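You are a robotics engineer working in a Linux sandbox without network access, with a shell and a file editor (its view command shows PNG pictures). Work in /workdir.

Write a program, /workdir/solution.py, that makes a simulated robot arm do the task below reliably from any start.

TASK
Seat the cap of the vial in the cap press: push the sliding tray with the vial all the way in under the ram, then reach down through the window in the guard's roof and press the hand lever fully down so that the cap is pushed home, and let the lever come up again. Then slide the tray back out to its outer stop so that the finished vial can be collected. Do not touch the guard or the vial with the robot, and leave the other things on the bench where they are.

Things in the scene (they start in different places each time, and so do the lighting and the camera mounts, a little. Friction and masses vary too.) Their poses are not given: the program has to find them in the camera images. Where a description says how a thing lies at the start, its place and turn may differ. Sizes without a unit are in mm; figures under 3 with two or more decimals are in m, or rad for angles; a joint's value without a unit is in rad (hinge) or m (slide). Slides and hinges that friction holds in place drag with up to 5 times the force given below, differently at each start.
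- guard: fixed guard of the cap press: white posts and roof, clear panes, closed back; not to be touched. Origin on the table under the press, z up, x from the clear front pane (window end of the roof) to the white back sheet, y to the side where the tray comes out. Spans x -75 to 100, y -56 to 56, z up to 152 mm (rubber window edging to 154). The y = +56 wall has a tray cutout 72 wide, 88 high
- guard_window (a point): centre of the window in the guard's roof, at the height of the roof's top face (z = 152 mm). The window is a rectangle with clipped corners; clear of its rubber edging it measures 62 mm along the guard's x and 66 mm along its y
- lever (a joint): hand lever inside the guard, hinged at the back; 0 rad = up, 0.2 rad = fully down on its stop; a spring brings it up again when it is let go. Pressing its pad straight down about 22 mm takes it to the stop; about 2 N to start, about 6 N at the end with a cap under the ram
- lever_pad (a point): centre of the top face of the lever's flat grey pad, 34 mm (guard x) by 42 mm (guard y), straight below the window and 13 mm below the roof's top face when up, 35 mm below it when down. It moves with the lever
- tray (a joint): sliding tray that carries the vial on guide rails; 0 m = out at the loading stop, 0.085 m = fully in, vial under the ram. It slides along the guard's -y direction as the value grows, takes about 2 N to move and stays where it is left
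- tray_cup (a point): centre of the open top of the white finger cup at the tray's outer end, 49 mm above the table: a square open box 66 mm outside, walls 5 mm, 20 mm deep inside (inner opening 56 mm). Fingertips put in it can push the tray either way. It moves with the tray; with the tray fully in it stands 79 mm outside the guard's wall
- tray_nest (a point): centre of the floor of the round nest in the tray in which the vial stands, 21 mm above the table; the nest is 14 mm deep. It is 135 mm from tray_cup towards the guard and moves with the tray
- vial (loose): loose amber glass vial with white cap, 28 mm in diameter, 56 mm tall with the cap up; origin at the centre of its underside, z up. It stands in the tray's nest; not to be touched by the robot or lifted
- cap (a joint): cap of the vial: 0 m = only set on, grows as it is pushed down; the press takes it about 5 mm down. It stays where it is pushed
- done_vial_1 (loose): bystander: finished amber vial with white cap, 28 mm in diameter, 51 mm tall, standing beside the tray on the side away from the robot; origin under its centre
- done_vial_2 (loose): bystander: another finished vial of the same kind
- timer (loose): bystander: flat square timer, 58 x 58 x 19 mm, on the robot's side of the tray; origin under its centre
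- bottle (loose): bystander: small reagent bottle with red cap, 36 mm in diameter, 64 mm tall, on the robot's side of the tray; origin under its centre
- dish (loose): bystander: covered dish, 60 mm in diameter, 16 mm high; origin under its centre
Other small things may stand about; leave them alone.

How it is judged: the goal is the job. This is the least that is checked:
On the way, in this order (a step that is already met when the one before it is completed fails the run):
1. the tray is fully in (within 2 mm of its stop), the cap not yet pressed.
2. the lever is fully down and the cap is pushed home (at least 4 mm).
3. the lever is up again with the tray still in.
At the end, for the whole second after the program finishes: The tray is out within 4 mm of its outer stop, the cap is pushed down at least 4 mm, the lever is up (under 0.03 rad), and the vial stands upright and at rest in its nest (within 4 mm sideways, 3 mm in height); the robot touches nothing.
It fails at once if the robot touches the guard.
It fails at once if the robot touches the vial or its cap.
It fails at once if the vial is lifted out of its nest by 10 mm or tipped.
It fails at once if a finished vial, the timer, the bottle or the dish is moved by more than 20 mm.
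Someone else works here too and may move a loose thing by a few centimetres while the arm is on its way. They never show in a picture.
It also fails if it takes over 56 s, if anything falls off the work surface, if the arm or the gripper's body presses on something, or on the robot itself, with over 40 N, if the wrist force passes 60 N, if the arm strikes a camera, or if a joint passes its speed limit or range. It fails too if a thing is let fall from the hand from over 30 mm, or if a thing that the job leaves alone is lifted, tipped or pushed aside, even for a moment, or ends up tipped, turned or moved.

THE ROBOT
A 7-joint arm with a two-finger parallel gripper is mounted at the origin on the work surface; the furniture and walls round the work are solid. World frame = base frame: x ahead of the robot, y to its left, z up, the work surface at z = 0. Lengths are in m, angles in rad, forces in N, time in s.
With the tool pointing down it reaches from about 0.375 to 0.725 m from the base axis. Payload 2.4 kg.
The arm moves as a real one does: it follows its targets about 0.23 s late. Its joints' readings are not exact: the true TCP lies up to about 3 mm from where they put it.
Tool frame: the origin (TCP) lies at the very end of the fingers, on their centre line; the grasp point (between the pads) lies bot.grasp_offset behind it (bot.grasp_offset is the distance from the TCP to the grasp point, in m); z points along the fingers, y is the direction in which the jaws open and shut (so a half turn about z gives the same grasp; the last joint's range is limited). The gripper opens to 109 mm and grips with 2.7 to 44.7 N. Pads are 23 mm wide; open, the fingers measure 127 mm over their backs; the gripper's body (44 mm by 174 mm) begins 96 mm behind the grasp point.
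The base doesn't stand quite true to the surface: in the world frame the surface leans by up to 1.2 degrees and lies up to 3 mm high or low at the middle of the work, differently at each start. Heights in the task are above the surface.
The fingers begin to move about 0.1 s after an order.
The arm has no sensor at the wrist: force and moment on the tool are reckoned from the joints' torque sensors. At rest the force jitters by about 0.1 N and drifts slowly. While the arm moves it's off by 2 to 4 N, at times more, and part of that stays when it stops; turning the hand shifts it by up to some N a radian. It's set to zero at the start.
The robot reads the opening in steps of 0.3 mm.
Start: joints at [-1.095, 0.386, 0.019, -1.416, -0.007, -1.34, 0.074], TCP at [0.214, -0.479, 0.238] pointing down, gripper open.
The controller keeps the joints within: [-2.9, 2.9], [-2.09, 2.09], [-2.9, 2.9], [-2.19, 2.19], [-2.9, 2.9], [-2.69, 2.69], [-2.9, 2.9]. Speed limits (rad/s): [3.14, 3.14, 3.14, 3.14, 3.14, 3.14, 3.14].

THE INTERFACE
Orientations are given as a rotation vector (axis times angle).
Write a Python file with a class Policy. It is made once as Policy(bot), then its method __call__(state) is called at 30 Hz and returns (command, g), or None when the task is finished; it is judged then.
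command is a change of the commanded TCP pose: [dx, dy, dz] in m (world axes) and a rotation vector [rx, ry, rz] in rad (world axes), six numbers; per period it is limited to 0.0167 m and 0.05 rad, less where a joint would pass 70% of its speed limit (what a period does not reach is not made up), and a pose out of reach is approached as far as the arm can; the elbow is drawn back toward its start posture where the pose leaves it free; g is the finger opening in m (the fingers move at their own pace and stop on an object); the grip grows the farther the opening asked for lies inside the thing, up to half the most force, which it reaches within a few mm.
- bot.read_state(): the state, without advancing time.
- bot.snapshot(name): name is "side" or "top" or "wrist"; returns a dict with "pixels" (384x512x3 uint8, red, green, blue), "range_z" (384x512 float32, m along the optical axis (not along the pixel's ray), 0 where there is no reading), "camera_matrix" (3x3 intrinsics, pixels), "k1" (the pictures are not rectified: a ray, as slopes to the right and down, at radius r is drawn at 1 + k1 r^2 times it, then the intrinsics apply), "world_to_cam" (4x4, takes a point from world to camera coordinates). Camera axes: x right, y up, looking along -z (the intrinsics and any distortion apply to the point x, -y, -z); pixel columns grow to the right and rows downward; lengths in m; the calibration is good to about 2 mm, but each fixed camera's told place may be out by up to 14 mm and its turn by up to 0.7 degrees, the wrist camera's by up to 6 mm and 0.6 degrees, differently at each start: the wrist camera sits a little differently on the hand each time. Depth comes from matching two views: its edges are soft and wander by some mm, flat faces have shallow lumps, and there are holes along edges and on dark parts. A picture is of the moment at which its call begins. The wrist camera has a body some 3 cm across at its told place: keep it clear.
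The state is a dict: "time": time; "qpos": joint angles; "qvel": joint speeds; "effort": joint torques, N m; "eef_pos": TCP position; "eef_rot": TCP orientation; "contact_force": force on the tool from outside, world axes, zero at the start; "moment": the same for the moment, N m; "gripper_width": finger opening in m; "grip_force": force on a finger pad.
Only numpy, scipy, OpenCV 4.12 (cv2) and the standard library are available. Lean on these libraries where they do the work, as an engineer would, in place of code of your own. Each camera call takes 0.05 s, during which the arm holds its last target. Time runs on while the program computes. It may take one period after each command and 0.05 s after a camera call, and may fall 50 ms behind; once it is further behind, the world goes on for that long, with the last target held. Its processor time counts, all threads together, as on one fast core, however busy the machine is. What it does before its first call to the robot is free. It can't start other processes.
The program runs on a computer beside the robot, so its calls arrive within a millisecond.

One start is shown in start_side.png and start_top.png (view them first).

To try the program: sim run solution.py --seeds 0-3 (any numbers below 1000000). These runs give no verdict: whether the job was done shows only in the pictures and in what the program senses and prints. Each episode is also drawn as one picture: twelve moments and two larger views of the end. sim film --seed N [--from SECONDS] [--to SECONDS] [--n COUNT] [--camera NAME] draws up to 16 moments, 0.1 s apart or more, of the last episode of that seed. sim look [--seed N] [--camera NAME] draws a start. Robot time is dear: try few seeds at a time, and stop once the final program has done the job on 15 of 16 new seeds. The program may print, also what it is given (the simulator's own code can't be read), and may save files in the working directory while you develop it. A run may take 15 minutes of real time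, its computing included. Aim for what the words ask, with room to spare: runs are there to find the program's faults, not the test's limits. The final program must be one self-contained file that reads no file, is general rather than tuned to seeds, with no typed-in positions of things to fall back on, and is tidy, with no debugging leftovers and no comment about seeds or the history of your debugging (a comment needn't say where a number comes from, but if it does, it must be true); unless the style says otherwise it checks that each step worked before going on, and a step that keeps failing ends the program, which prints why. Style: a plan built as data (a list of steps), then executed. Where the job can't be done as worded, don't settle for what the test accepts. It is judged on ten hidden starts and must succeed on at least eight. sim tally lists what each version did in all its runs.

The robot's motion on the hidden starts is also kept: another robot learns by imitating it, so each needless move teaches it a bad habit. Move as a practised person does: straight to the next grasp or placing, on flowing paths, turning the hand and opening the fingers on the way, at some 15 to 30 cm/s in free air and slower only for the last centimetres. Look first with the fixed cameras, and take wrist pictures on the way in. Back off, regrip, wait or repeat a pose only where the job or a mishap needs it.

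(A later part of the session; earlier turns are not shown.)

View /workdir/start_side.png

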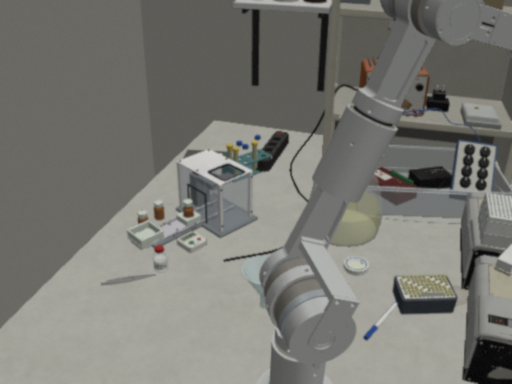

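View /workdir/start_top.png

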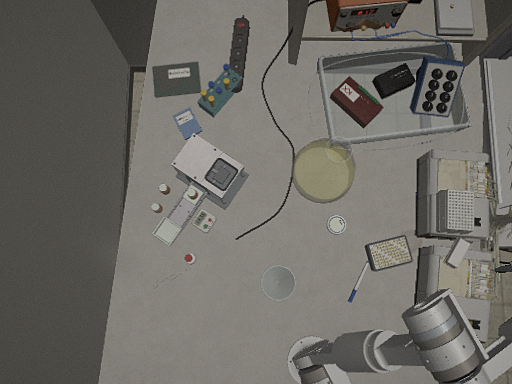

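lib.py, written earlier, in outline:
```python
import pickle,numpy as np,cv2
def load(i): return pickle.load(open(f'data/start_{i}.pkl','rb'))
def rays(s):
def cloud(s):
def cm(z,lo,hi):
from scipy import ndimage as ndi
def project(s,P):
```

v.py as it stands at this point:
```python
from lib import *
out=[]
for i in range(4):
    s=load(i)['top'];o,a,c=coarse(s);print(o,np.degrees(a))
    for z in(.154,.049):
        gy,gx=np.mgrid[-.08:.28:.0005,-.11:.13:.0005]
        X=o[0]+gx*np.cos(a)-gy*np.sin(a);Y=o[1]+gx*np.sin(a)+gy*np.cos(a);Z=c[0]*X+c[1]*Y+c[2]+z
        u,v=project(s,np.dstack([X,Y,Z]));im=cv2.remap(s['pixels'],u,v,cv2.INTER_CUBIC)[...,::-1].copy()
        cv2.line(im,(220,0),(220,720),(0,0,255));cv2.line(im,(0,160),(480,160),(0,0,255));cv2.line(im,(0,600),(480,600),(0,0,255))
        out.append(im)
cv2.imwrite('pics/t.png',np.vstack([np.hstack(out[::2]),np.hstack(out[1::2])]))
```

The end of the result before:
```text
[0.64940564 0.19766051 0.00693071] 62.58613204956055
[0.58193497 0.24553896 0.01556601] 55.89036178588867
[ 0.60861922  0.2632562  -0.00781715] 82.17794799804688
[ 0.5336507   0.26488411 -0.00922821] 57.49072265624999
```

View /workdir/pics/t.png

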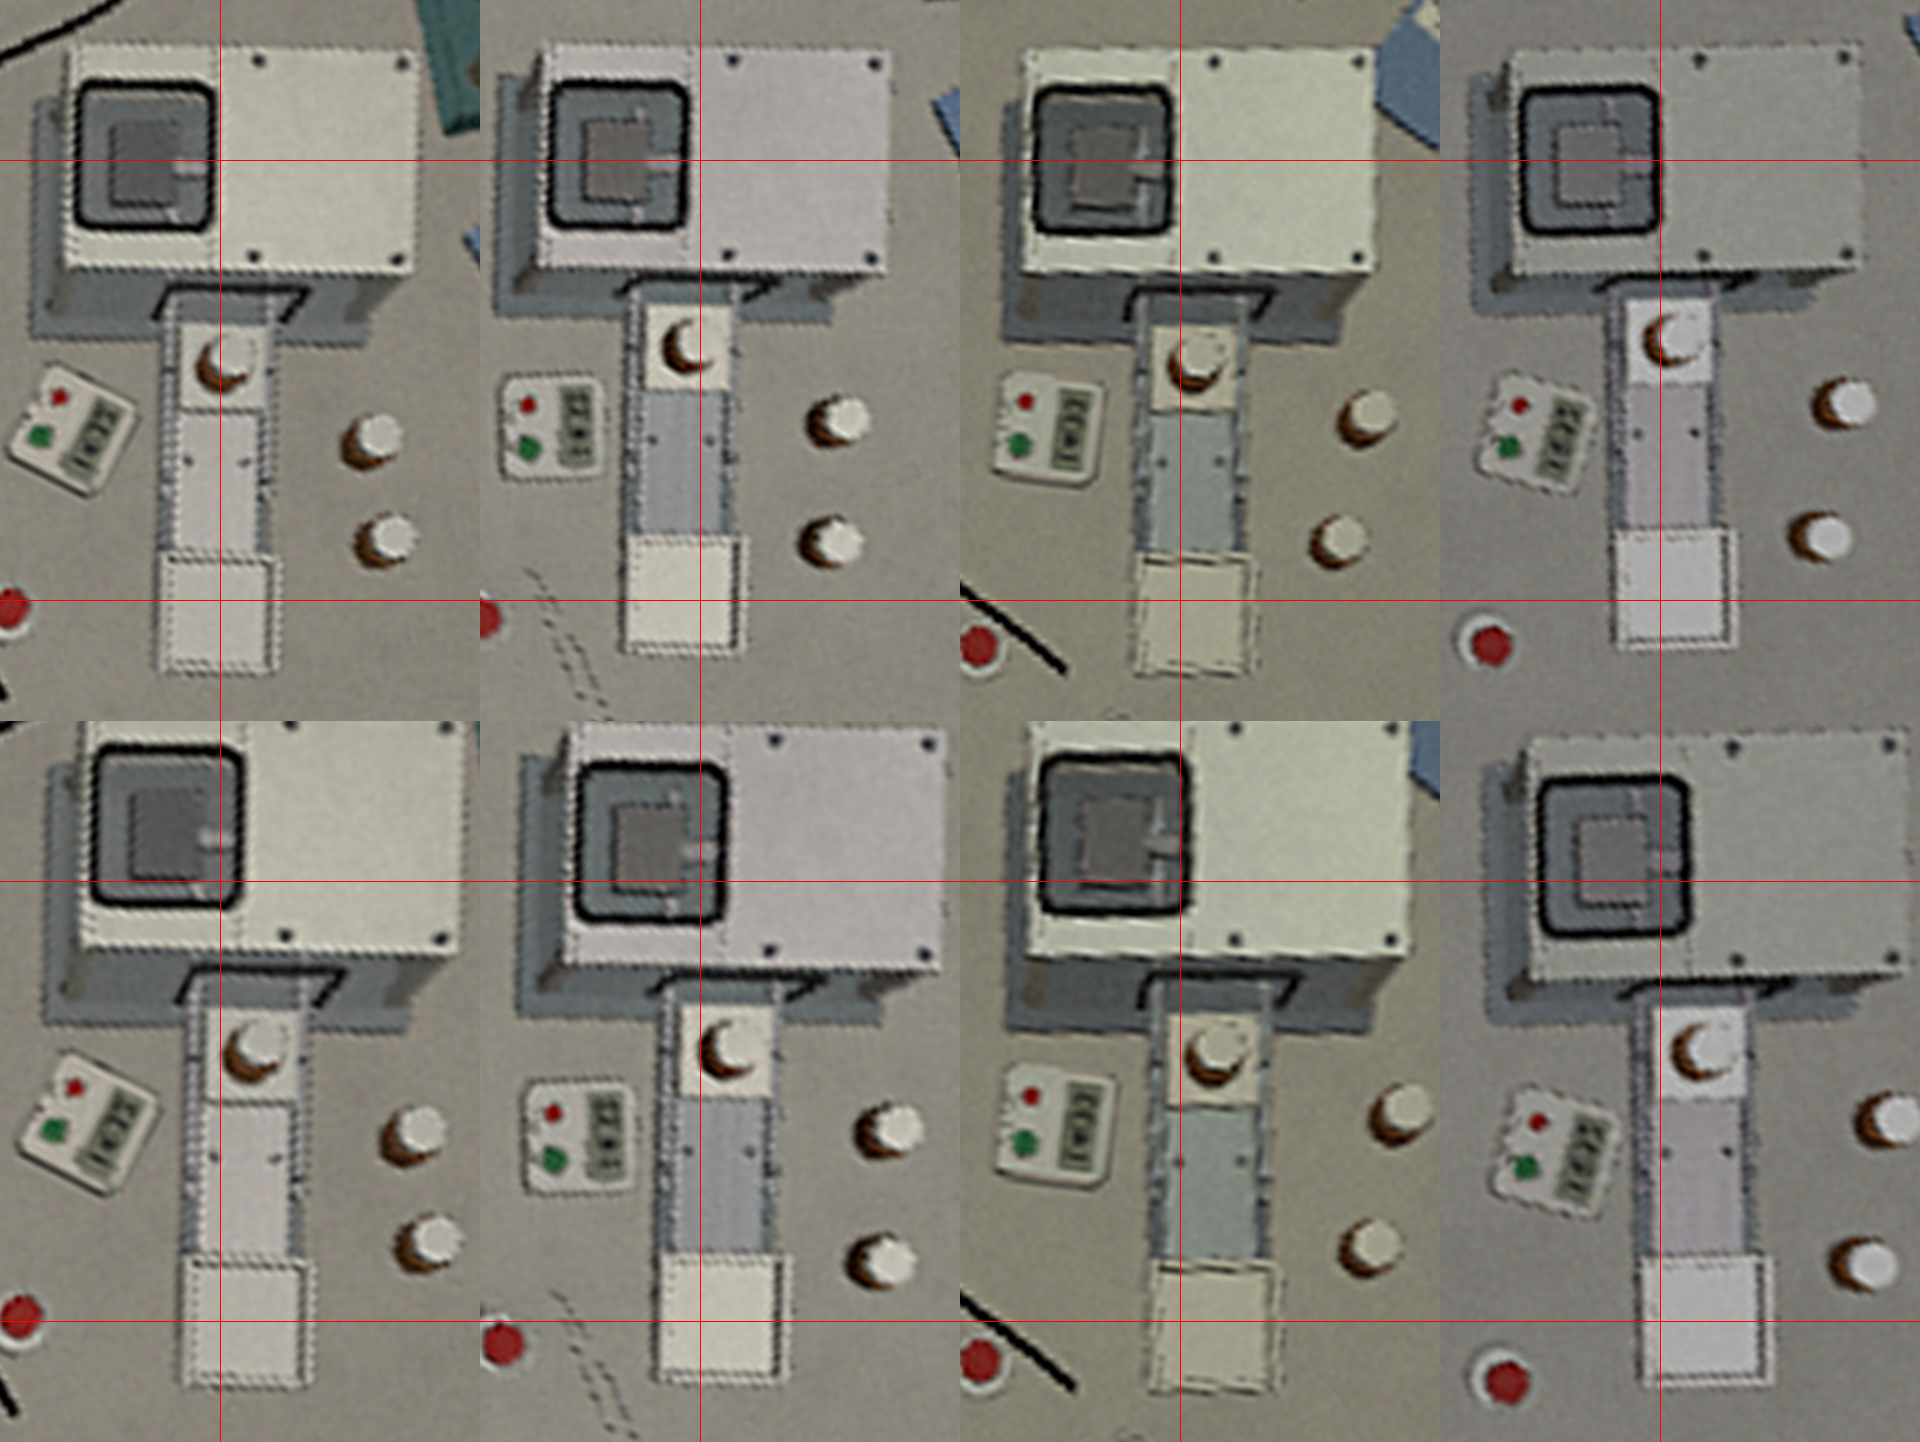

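```bash
cd /workdir; (cat lib.py; cat <<'E'
import os,time
from scipy.spatial.transform import Rotation as R
from scipy.interpolate import BSpline
def down(yaw): return R.from_euler('z',yaw)*R.from_euler('x',np.pi)
class Policy:
    def __init__(s,bot): s.bot=bot;s.g=s.run();s.log=[];s.pics=[]
    def __call__(s,st):
        s.st=st
        try:
            c=next(s.g);s.log.append((st,s.p.copy()));return c
        except StopIteration:
            i=0
            while os.path.exists(f'data/fly_{i}.pkl'):i+=1
            pickle.dump(dict(log=s.log,pics=s.pics,top=s.top),open(f'data/fly_{i}.pkl','wb'))
    def move(s,pts,yaw,v,every=.5,dwell=.6):
        C=np.array([s.p]+pts);k=min(3,len(C)-1)
        b=BSpline(np.r_[[0]*k,np.linspace(0,1,len(C)-k+1),[1]*k],C,k);Q=b(np.linspace(0,1,200))
        L=np.r_[0,np.cumsum(np.linalg.norm(np.diff(Q,axis=0),axis=1))];T=L[-1]/v*1.5
        t0=s.st['time'];r0=s.r;dr=(down(yaw)*r0.inv()).as_rotvec();nx=0
        while True:
            t=s.st['time']-t0+1/30;u=min(t/T,1);f=u*u*(3-2*u)
            p=np.array([np.interp(f*L[-1],L,Q[:,j]) for j in range(3)]);r=R.from_rotvec(dr*min(f*1.3,1))*r0
            d=p-s.p;d*=min(1,.016/(np.linalg.norm(d)+1e-9));w=(r*s.r.inv()).as_rotvec()
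            s.p=s.p+d;s.r=r
            yield np.r_[d,w],0.
            if t>nx:
                nx+=every;s.pics.append((s.st,s.bot.snapshot('wrist')))
            if t>T+dwell:
                s.pics.append((s.st,s.bot.snapshot('wrist')));return
    def run(s):
        s.top=s.bot.snapshot('top');o,a,c=coarse(s.top)
        s.p=s.st['eef_pos'].copy();s.r=R.from_rotvec(s.st['eef_rot'])
        s.st=s.bot.read_state()
        G=lambda x,y,z:o+R.from_euler('z',a).apply([x,y,z])
        pol=lambda r,az,z:np.array([r*np.cos(az),r*np.sin(az),z])
        yaw=a-np.pi/2
        yield from s.move([pol(.47,-1,.29),pol(.44,-.5,.29),pol(.44,0,.29),pol(.46,.35,.28),G(.015,.22,.2),G(.015,.22,.1)],yaw,.3,.35)
        yield from s.move([G(.015,.16,.1)],yaw,.2)
        yield from s.move([G(.015,.16,.24),G(-.039,0,.26),G(-.039,0,.2)],yaw,.25,.3)
E
) > probe1.py; sim run probe1.py --seeds 0-1; ls pics
```

```text
seed 0: ran (10.05 s)
  peaks (forces smoothed over 0.04 s; joint_speed as a share of its limit): {'wrist_N': 2.0, 'joint_speed': 0.21}
seed 1: ran (10.12 s)
  peaks (forces smoothed over 0.04 s; joint_speed as a share of its limit): {'wrist_N': 1.86, 'joint_speed': 0.22}
seed 0 drawn, picture: /workdir/pics/film_14_0.png
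seed 1 drawn, picture: /workdir/pics/film_14_1.png
2 run
all_side.png
all_top.png
film_14_0.png
film_14_1.png
look_1.png
look_2.png
t.png
w.png
```

```bash
cd /workdir; cat > v.py <<'E'
from lib import *
np.set_printoptions(suppress=True,precision=1,linewidth=200)
d=pickle.load(open('data/fly_0.pkl','rb'))
print(len(d['pics']))
for st,p in d['log'][::4]: print('%.2f'%st['time'],p*1000,(st['eef_pos']-p)*1000,st['contact_force'],'%.4f'%st['gripper_width'],np.round(st['qpos'],2).tolist())
ims=[]
for st,s in d['pics'][5:25]:
    im=s['pixels'][...,::-1].copy();cv2.putText(im,'%.2f z%.3f'%(st['time'],st['eef_pos'][2]),(5,20),0,.6,(0,0,255),2);ims.append(im)
while len(ims)%4:ims.append(ims[0]*0)
cv2.imwrite('pics/t.png',np.vstack([np.hstack(ims[i:i+4]) for i in range(0,len(ims),4)]))
E
python3 v.py
```

View /workdir/pics/t.png

View /workdir/pics/film_14_0.png

```text
30
0.00 [ 215.1 -478.2  237. ] [-0.1 -0.1 -0.1] [0. 0. 0.] 0.1089 [-1.1, 0.39, 0.02, -1.42, -0.0, -1.34, 0.08]
0.23 [ 217.2 -473.7  239.8] [-2.1 -4.5 -2.8] [-0.1 -0.  -0.1] 0.1021 [-1.1, 0.39, 0.02, -1.42, -0.0, -1.34, 0.08]
0.37 [ 220.7 -466.6  244. ] [ -4.9 -11.3  -5.9] [ 0.1  0.3 -1.1] 0.0833 [-1.1, 0.39, 0.02, -1.42, -0.01, -1.34, 0.08]
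0.55 [ 228.3 -451.7  252.1] [ -9.8 -21.1  -8.8] [-0.3 -1.  -0.7] 0.0565 [-1.08, 0.37, 0.02, -1.42, -0.01, -1.34, 0.08]
0.68 [ 236.  -437.3  258.8] [-13.1 -26.  -10.5] [ 0.4  0.  -0.9] 0.0368 [-1.07, 0.36, 0.03, -1.43, -0.01, -1.35, 0.08]
0.87 [ 249.6 -412.8  268.3] [-18.1 -32.2 -11.3] [-0.3  0.5 -0.2] 0.0100 [-1.04, 0.33, 0.03, -1.45, -0.01, -1.37, 0.08]
1.00 [ 261.8 -391.9  274.6] [-22.1 -39.6 -11.4] [-0.6 -0.3  0.5] 0.0006 [-1.02, 0.3, 0.04, -1.46, -0.01, -1.37, 0.09]
1.18 [ 280.3 -361.2  281.4] [-24.6 -42.1  -8.7] [0.3 1.3 0.3] 0.0003 [-0.97, 0.27, 0.06, -1.49, -0.01, -1.39, 0.1]
1.32 [ 297.3 -333.4  285.5] [-30.3 -51.6  -7.7] [-0.2 -0.1  0.8] 0.0003 [-0.94, 0.24, 0.07, -1.51, -0.02, -1.39, 0.12]
1.45 [ 314.3 -305.4  288.1] [-33.5 -54.2  -5. ] [ 0.5  0.2 -0.5] 0.0003 [-0.89, 0.21, 0.08, -1.53, -0.02, -1.4, 0.14]
1.63 [ 338.8 -264.2  289.7] [-33.9 -59.3  -1.9] [0.3 0.1 0.5] 0.0003 [-0.82, 0.18, 0.11, -1.56, -0.02, -1.4, 0.17]
1.77 [ 356.7 -232.2  290. ] [-37.2 -64.6   0.1] [ 0.8  0.8 -1.1] 0.0003 [-0.77, 0.16, 0.13, -1.57, -0.02, -1.41, 0.2]
1.95 [ 379.7 -185.3  290. ] [-33.  -66.4   1.5] [1.  0.7 0.4] 0.0003 [-0.69, 0.14, 0.17, -1.6, -0.02, -1.41, 0.25]
2.08 [ 394.7 -149.3  289.9] [-34.7 -75.7   2. ] [-0.1  0.1 -0.8] 0.0003 [-0.63, 0.13, 0.19, -1.61, -0.03, -1.41, 0.29]
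2.27 [ 411.  -100.2  289.7] [-24.2 -69.3   2.1] [ 2.2  4.8 -0.6] 0.0003 [-0.53, 0.12, 0.24, -1.62, -0.03, -1.4, 0.34]
2.40 [421.4 -58.7 289.3] [-24.8 -83.    2.5] [-0.   0.6 -0.3] 0.0003 [-0.48, 0.11, 0.26, -1.63, -0.04, -1.41, 0.38]
2.58 [429.  -13.4 288.4] [-12.6 -68.6   3. ] [ 2.   1.6 -0.3] 0.0003 [-0.37, 0.11, 0.31, -1.63, -0.04, -1.4, 0.45]
2.72 [433.5  34.7 286.5] [-10.7 -83.5   5. ] [ 1.7  2.3 -0.1] 0.0003 [-0.31, 0.11, 0.33, -1.63, -0.04, -1.4, 0.49]
2.85 [433.9  73.4 283. ] [ -4.8 -81.    7.2] [2.4 1.4 0.2] 0.0003 [-0.24, 0.11, 0.36, -1.63, -0.05, -1.4, 0.53]
3.03 [430.  124.3 273.6] [  1.9 -77.7  13.4] [3.1 3.  0.2] 0.0003 [-0.14, 0.12, 0.39, -1.63, -0.05, -1.39, 0.59]
3.17 [425.  158.8 263.4] [  7.  -76.3  19.2] [ 1.6  2.3 -0.3] 0.0003 [-0.07, 0.14, 0.41, -1.63, -0.06, -1.38, 0.63]
3.35 [416.8 202.  245.8] [ 11. -65.  27.] [1.6 2.8 0.1] 0.0003 [0.03, 0.15, 0.44, -1.64, -0.07, -1.36, 0.68]
3.48 [410.7 229.8 230.3] [ 12.9 -65.5  31.4] [ 3.8  1.9 -0. ] 0.0003 [0.09, 0.17, 0.45, -1.65, -0.09, -1.34, 0.73]
3.67 [403.3 261.5 205.4] [ 10.  -48.   37.3] [0.4 5.1 0.6] 0.0003 [0.19, 0.2, 0.46, -1.66, -0.1, -1.29, 0.8]
3.80 [398.9 278.9 185.3] [ 10.  -44.7  42. ] [ 1.5  4.3 -0.1] 0.0003 [0.24, 0.23, 0.46, -1.68, -0.12, -1.26, 0.86]
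3.98 [394.8 295.  157.2] [  5.9 -28.5  43.1] [1.2 3.  0.2] 0.0003 [0.32, 0.27, 0.45, -1.7, -0.13, -1.19, 0.94]
4.12 [393.1 301.7 138.3] [  4.3 -18.2  43.9] [2.9 3.4 1. ] 0.0003 [0.37, 0.3, 0.44, -1.72, -0.15, -1.15, 0.97]
4.25 [392.1 305.3 121.8] [  2.3 -13.5  39.2] [1.1 3.5 0.8] 0.0003 [0.41, 0.33, 0.41, -1.74, -0.16, -1.1, 1.0]
4.43 [391.6 307.3 104.6] [-0.  -5.3 32.6] [1.3 3.1 0.1] 0.0003 [0.45, 0.36, 0.39, -1.76, -0.17, -1.04, 1.03]
4.57 [391.5 307.6  96.5] [-0.3 -3.2 24.4] [2.4 4.3 0.2] 0.0003 [0.47, 0.39, 0.37, -1.78, -0.17, -1.0, 1.04]
4.75 [391.5 307.7  92.3] [-0.6 -1.6 12.8] [1.9 4.4 1.3] 0.0003 [0.49, 0.41, 0.34, -1.8, -0.17, -0.96, 1.04]
4.88 [391.5 307.7  92.3] [-0.3 -1.5  6.3] [2.3 3.3 2.2] 0.0003 [0.5, 0.42, 0.33, -1.8, -0.17, -0.95, 1.04]
5.07 [391.5 307.7  92.3] [-0.6 -1.3  2.6] [2.  3.3 1.4] 0.0003 [0.52, 0.43, 0.3, -1.8, -0.16, -0.94, 1.03]
5.20 [391.5 307.7  92.3] [-1.3 -1.8  1.4] [2.4 4.3 2.3] 0.0003 [0.53, 0.43, 0.29, -1.8, -0.16, -0.94, 1.02]
5.38 [391.5 307.7  92.3] [-1.4 -1.6  1.1] [2.1 4.5 2. ] 0.0003 [0.54, 0.43, 0.27, -1.8, -0.15, -0.93, 1.02]
5.62 [422.9 303.4  92.3] [-32.9   4.9   1.4] [0.7 3.5 1. ] 0.0003 [0.56, 0.43, 0.26, -1.79, -0.14, -0.93, 1.01]
5.75 [445.6 300.3  92.3] [-43.7   7.3   1.7] [0.8 3.4 0.8] 0.0003 [0.55, 0.45, 0.25, -1.77, -0.14, -0.94, 0.98]
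5.88 [450.9 299.6  92.3] [-27.5   5.1   1.5] [ 0.2  4.8 -0.3] 0.0003 [0.53, 0.48, 0.24, -1.72, -0.14, -0.96, 0.95]
6.07 [450.9 299.6  92.3] [-5.2 -1.9  1.4] [2.3 4.8 0. ] 0.0003 [0.51, 0.5, 0.22, -1.67, -0.14, -0.98, 0.92]
6.20 [450.9 299.6  92.3] [-2.4 -2.3  1.4] [ 0.1  4.1 -0.3] 0.0003 [0.51, 0.51, 0.22, -1.66, -0.13, -0.99, 0.91]
6.33 [450.9 299.6  92.3] [-2.7  0.8  1.5] [ 0.1  3.8 -0.4] 0.0003 [0.52, 0.51, 0.21, -1.65, -0.13, -0.99, 0.9]
6.52 [450.9 299.6  92.3] [-1.6  0.   1.6] [ 1.1  3.9 -0.2] 0.0003 [0.53, 0.51, 0.2, -1.65, -0.12, -0.99, 0.89]
6.75 [451.6 299.2 107.8] [ -1.6  -0.4 -13.8] [ 1.4  4.5 -0.2] 0.0003 [0.53, 0.51, 0.18, -1.65, -0.11, -0.99, 0.89]
6.93 [456.8 296.7 136.9] [ -6.4   1.5 -35. ] [ 3.1  4.4 -1. ] 0.0003 [0.53, 0.51, 0.18, -1.63, -0.11, -1.02, 0.88]
7.07 [466.9 291.6 162.7] [-14.9   6.3 -45.8] [ 1.2  2.2 -1.2] 0.0003 [0.53, 0.49, 0.17, -1.61, -0.1, -1.05, 0.87]
7.25 [489.6 280.3 192.9] [-27.5  14.2 -43.5] [ 0.2  4.3 -1.1] 0.0003 [0.52, 0.47, 0.17, -1.54, -0.09, -1.14, 0.84]
7.38 [517.7 266.3 213.3] [-44.4  22.9 -42.1] [ 0.5  3.5 -1.8] 0.0003 [0.5, 0.47, 0.17, -1.48, -0.09, -1.2, 0.82]
7.57 [555.3 247.6 224. ] [-51.5  27.6 -20.5] [1.3 4.7 0.2] 0.0003 [0.46, 0.48, 0.17, -1.36, -0.09, -1.3, 0.76]
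7.70 [579.7 235.5 221.3] [-52.8  28.2  -4.2] [1.2 4.6 0.4] 0.0003 [0.43, 0.51, 0.17, -1.28, -0.09, -1.36, 0.72]
7.88 [599.5 225.7 204.8] [-35.3  18.4  18.3] [ 1.5  3.4 -0.2] 0.0003 [0.37, 0.56, 0.17, -1.17, -0.1, -1.41, 0.67]
8.02 [602.1 224.4 194.2] [-18.5   6.4  23.9] [2.4 3.6 0.7] 0.0003 [0.35, 0.6, 0.17, -1.12, -0.1, -1.42, 0.64]
8.20 [602.1 224.4 192.3] [-5.6  2.5 10.7] [1.5 4.5 0.8] 0.0003 [0.33, 0.63, 0.17, -1.11, -0.11, -1.41, 0.62]
8.33 [602.1 224.4 192.3] [-2.5  0.3  5.2] [1.9 3.5 1. ] 0.0003 [0.33, 0.64, 0.17, -1.11, -0.11, -1.4, 0.62]
8.52 [602.1 224.4 192.3] [-1.3 -0.6  2.7] [0.6 4.  1.1] 0.0003 [0.33, 0.64, 0.16, -1.11, -0.1, -1.4, 0.61]
8.65 [602.1 224.4 192.3] [-1.3 -0.   1.9] [0.6 3.7 1.1] 0.0003 [0.34, 0.64, 0.16, -1.11, -0.1, -1.4, 0.61]
```

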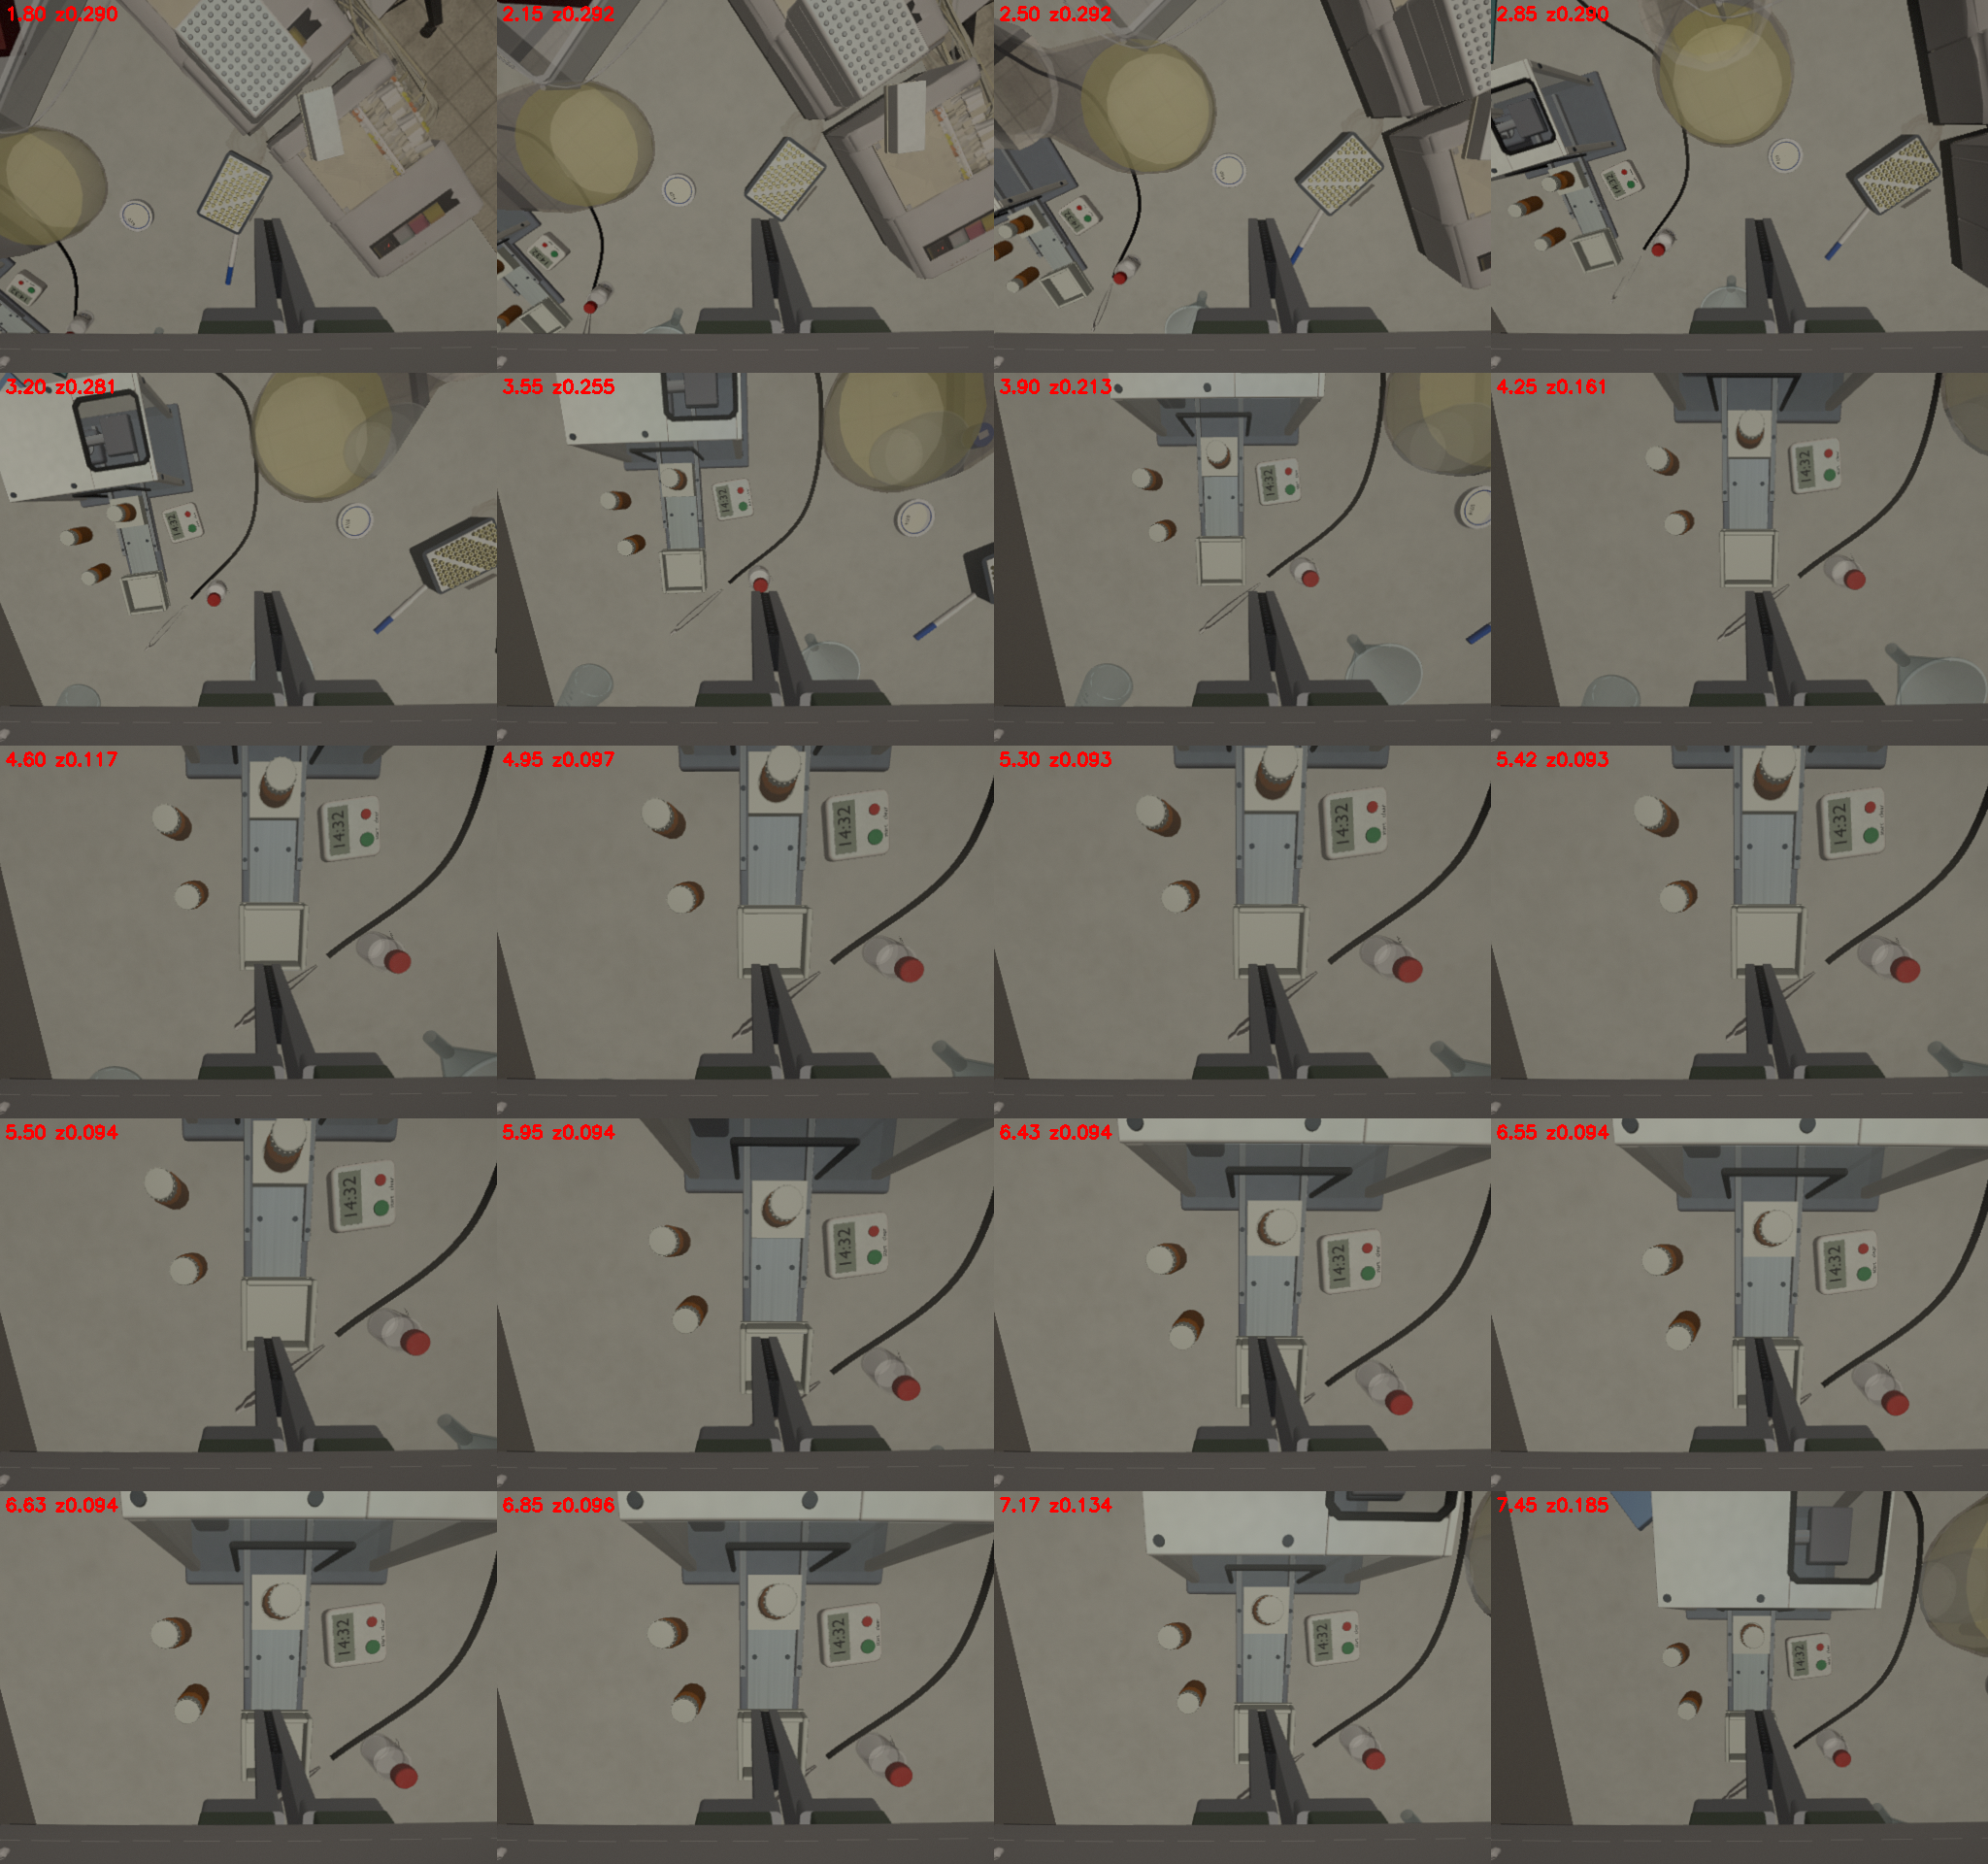

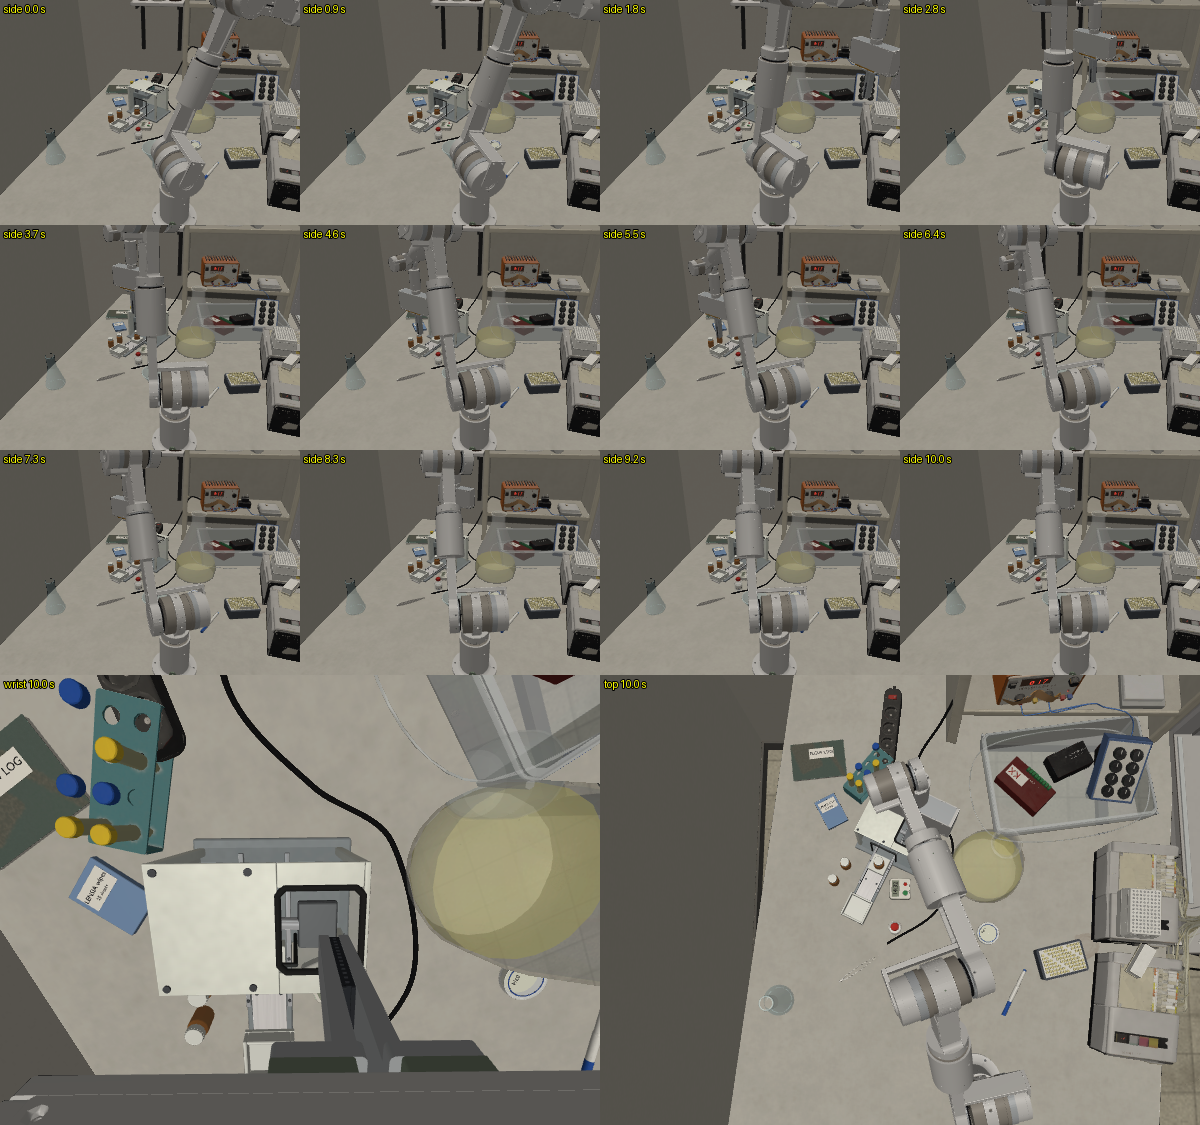

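```bash
cd /workdir; cat > v.py <<'E'
from lib import *
from scipy.spatial.transform import Rotation as R
np.set_printoptions(suppress=True,precision=1,linewidth=200)
rows=[]
for f in (0,1):
  d=pickle.load(open(f'data/fly_{f}.pkl','rb'));o,a,c=coarse(d['top'])
  ims=[]
  for k in (9,12,13,-5,-4,-1):
    st,s=d['pics'][k];P=cloud(s);z=P[...,2]-o[2]
    im=cm(z,-.01,.07) if k in(12,13) else cm(z,.1,.18) if k<0 else cm(z,0,.17)
    cv2.putText(im,'%.2f z%.3f'%(st['time'],st['eef_pos'][2]),(5,20),0,.6,(255,255,255),2);ims.append(im)
  rows+= [np.hstack(ims[:3]),np.hstack(ims[3:])]
  # fingers
  st,s=d['pics'][7];P=cloud(s);Rt=R.from_rotvec(st['eef_rot']).as_matrix();Q=((P-st['eef_pos'])@Rt).reshape(-1,3)*1000
  for z in range(5,-110,-8):
    q=Q[(abs(Q[:,2]-z)<2)&(abs(Q[:,1])<40)&(abs(Q[:,0])<40)]
    if len(q)>3:print(z,len(q),np.percentile(q[:,1],[2,98]),np.percentile(q[:,0],[10,50,90]))
cv2.imwrite('pics/t.png',np.vstack(rows))
s=d['pics'][-1][1];s2=d['pics'][-4][1]
cv2.imwrite('pics/w.png',np.hstack([cv2.resize(x['pixels'][80:,150:380,::-1],None,fx=3.5,fy=3.5,interpolation=cv2.INTER_CUBIC) for x in(s,s2)]))
E
python3 v.py
```

View /workdir/pics/t.png

View /workdir/pics/w.png

```text
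5 6 [-11.2  13.5] [-8.8 -0.7  4.9]
-3 18 [-12.2  13.9] [-4.   8.3  9.4]
-11 68 [-12.3   9.3] [8.5 9.3 9.8]
-19 82 [-12.5   7.2] [ 8.5  9.4 10.1]
-27 91 [-12.9   5.5] [7.8 9.3 9.9]
-35 113 [-12.5   7.9] [ 7.9  9.5 10. ]
-43 124 [-12.7   7. ] [ 8.8  9.5 10.1]
-51 163 [-13.2   8.6] [6.4 9.3 9.9]
-59 391 [-12.6   5.6] [-6.   6.1  9.8]
-67 240 [-13.3   7.6] [-4.2  9.5 10.1]
-75 277 [-13.4   7.9] [-1.6  9.3 10.1]
-83 332 [-16.2   7.4] [-0.6  9.5 10.2]
-91 320 [-17.  23.] [ 3.6  9.6 10.3]
-99 152 [-34.   30.5] [ 6.4 13.8 15.9]
-107 1820 [-31.3  24.9] [14.9 17.  17.7]
5 14 [-6.1 16.7] [-16.9  -0.6   6.2]
-3 32 [-6.6 15.4] [-30.1   7.2   8.8]
-11 68 [-6.4 12.8] [7.4 8.4 9.1]
-19 102 [-7.1 21.1] [-3.   8.2  8.8]
-27 101 [-6.9 19.3] [6.  8.3 9.1]
-35 113 [-7.2 19.2] [5.9 8.2 8.8]
-43 132 [-7.4 13.7] [-1.2  8.4  9. ]
-51 166 [-7.4 14.8] [7.5 8.6 9.1]
-59 330 [-7.1 13.7] [-2.5  7.4  9. ]
-67 291 [-7.5 14.6] [-6.9  8.1  9.1]
-75 290 [-7.6 14.6] [-1.5  8.3  9.1]
-83 340 [-7.7 12.9] [1.  8.3 9.2]
-91 398 [-21.4  16.7] [-0.9  8.6  9.5]
-99 181 [-29.9  33.7] [ 3.9  9.8 13.6]
-107 1875 [-24.6  30.3] [13.7 16.  16.8]
```

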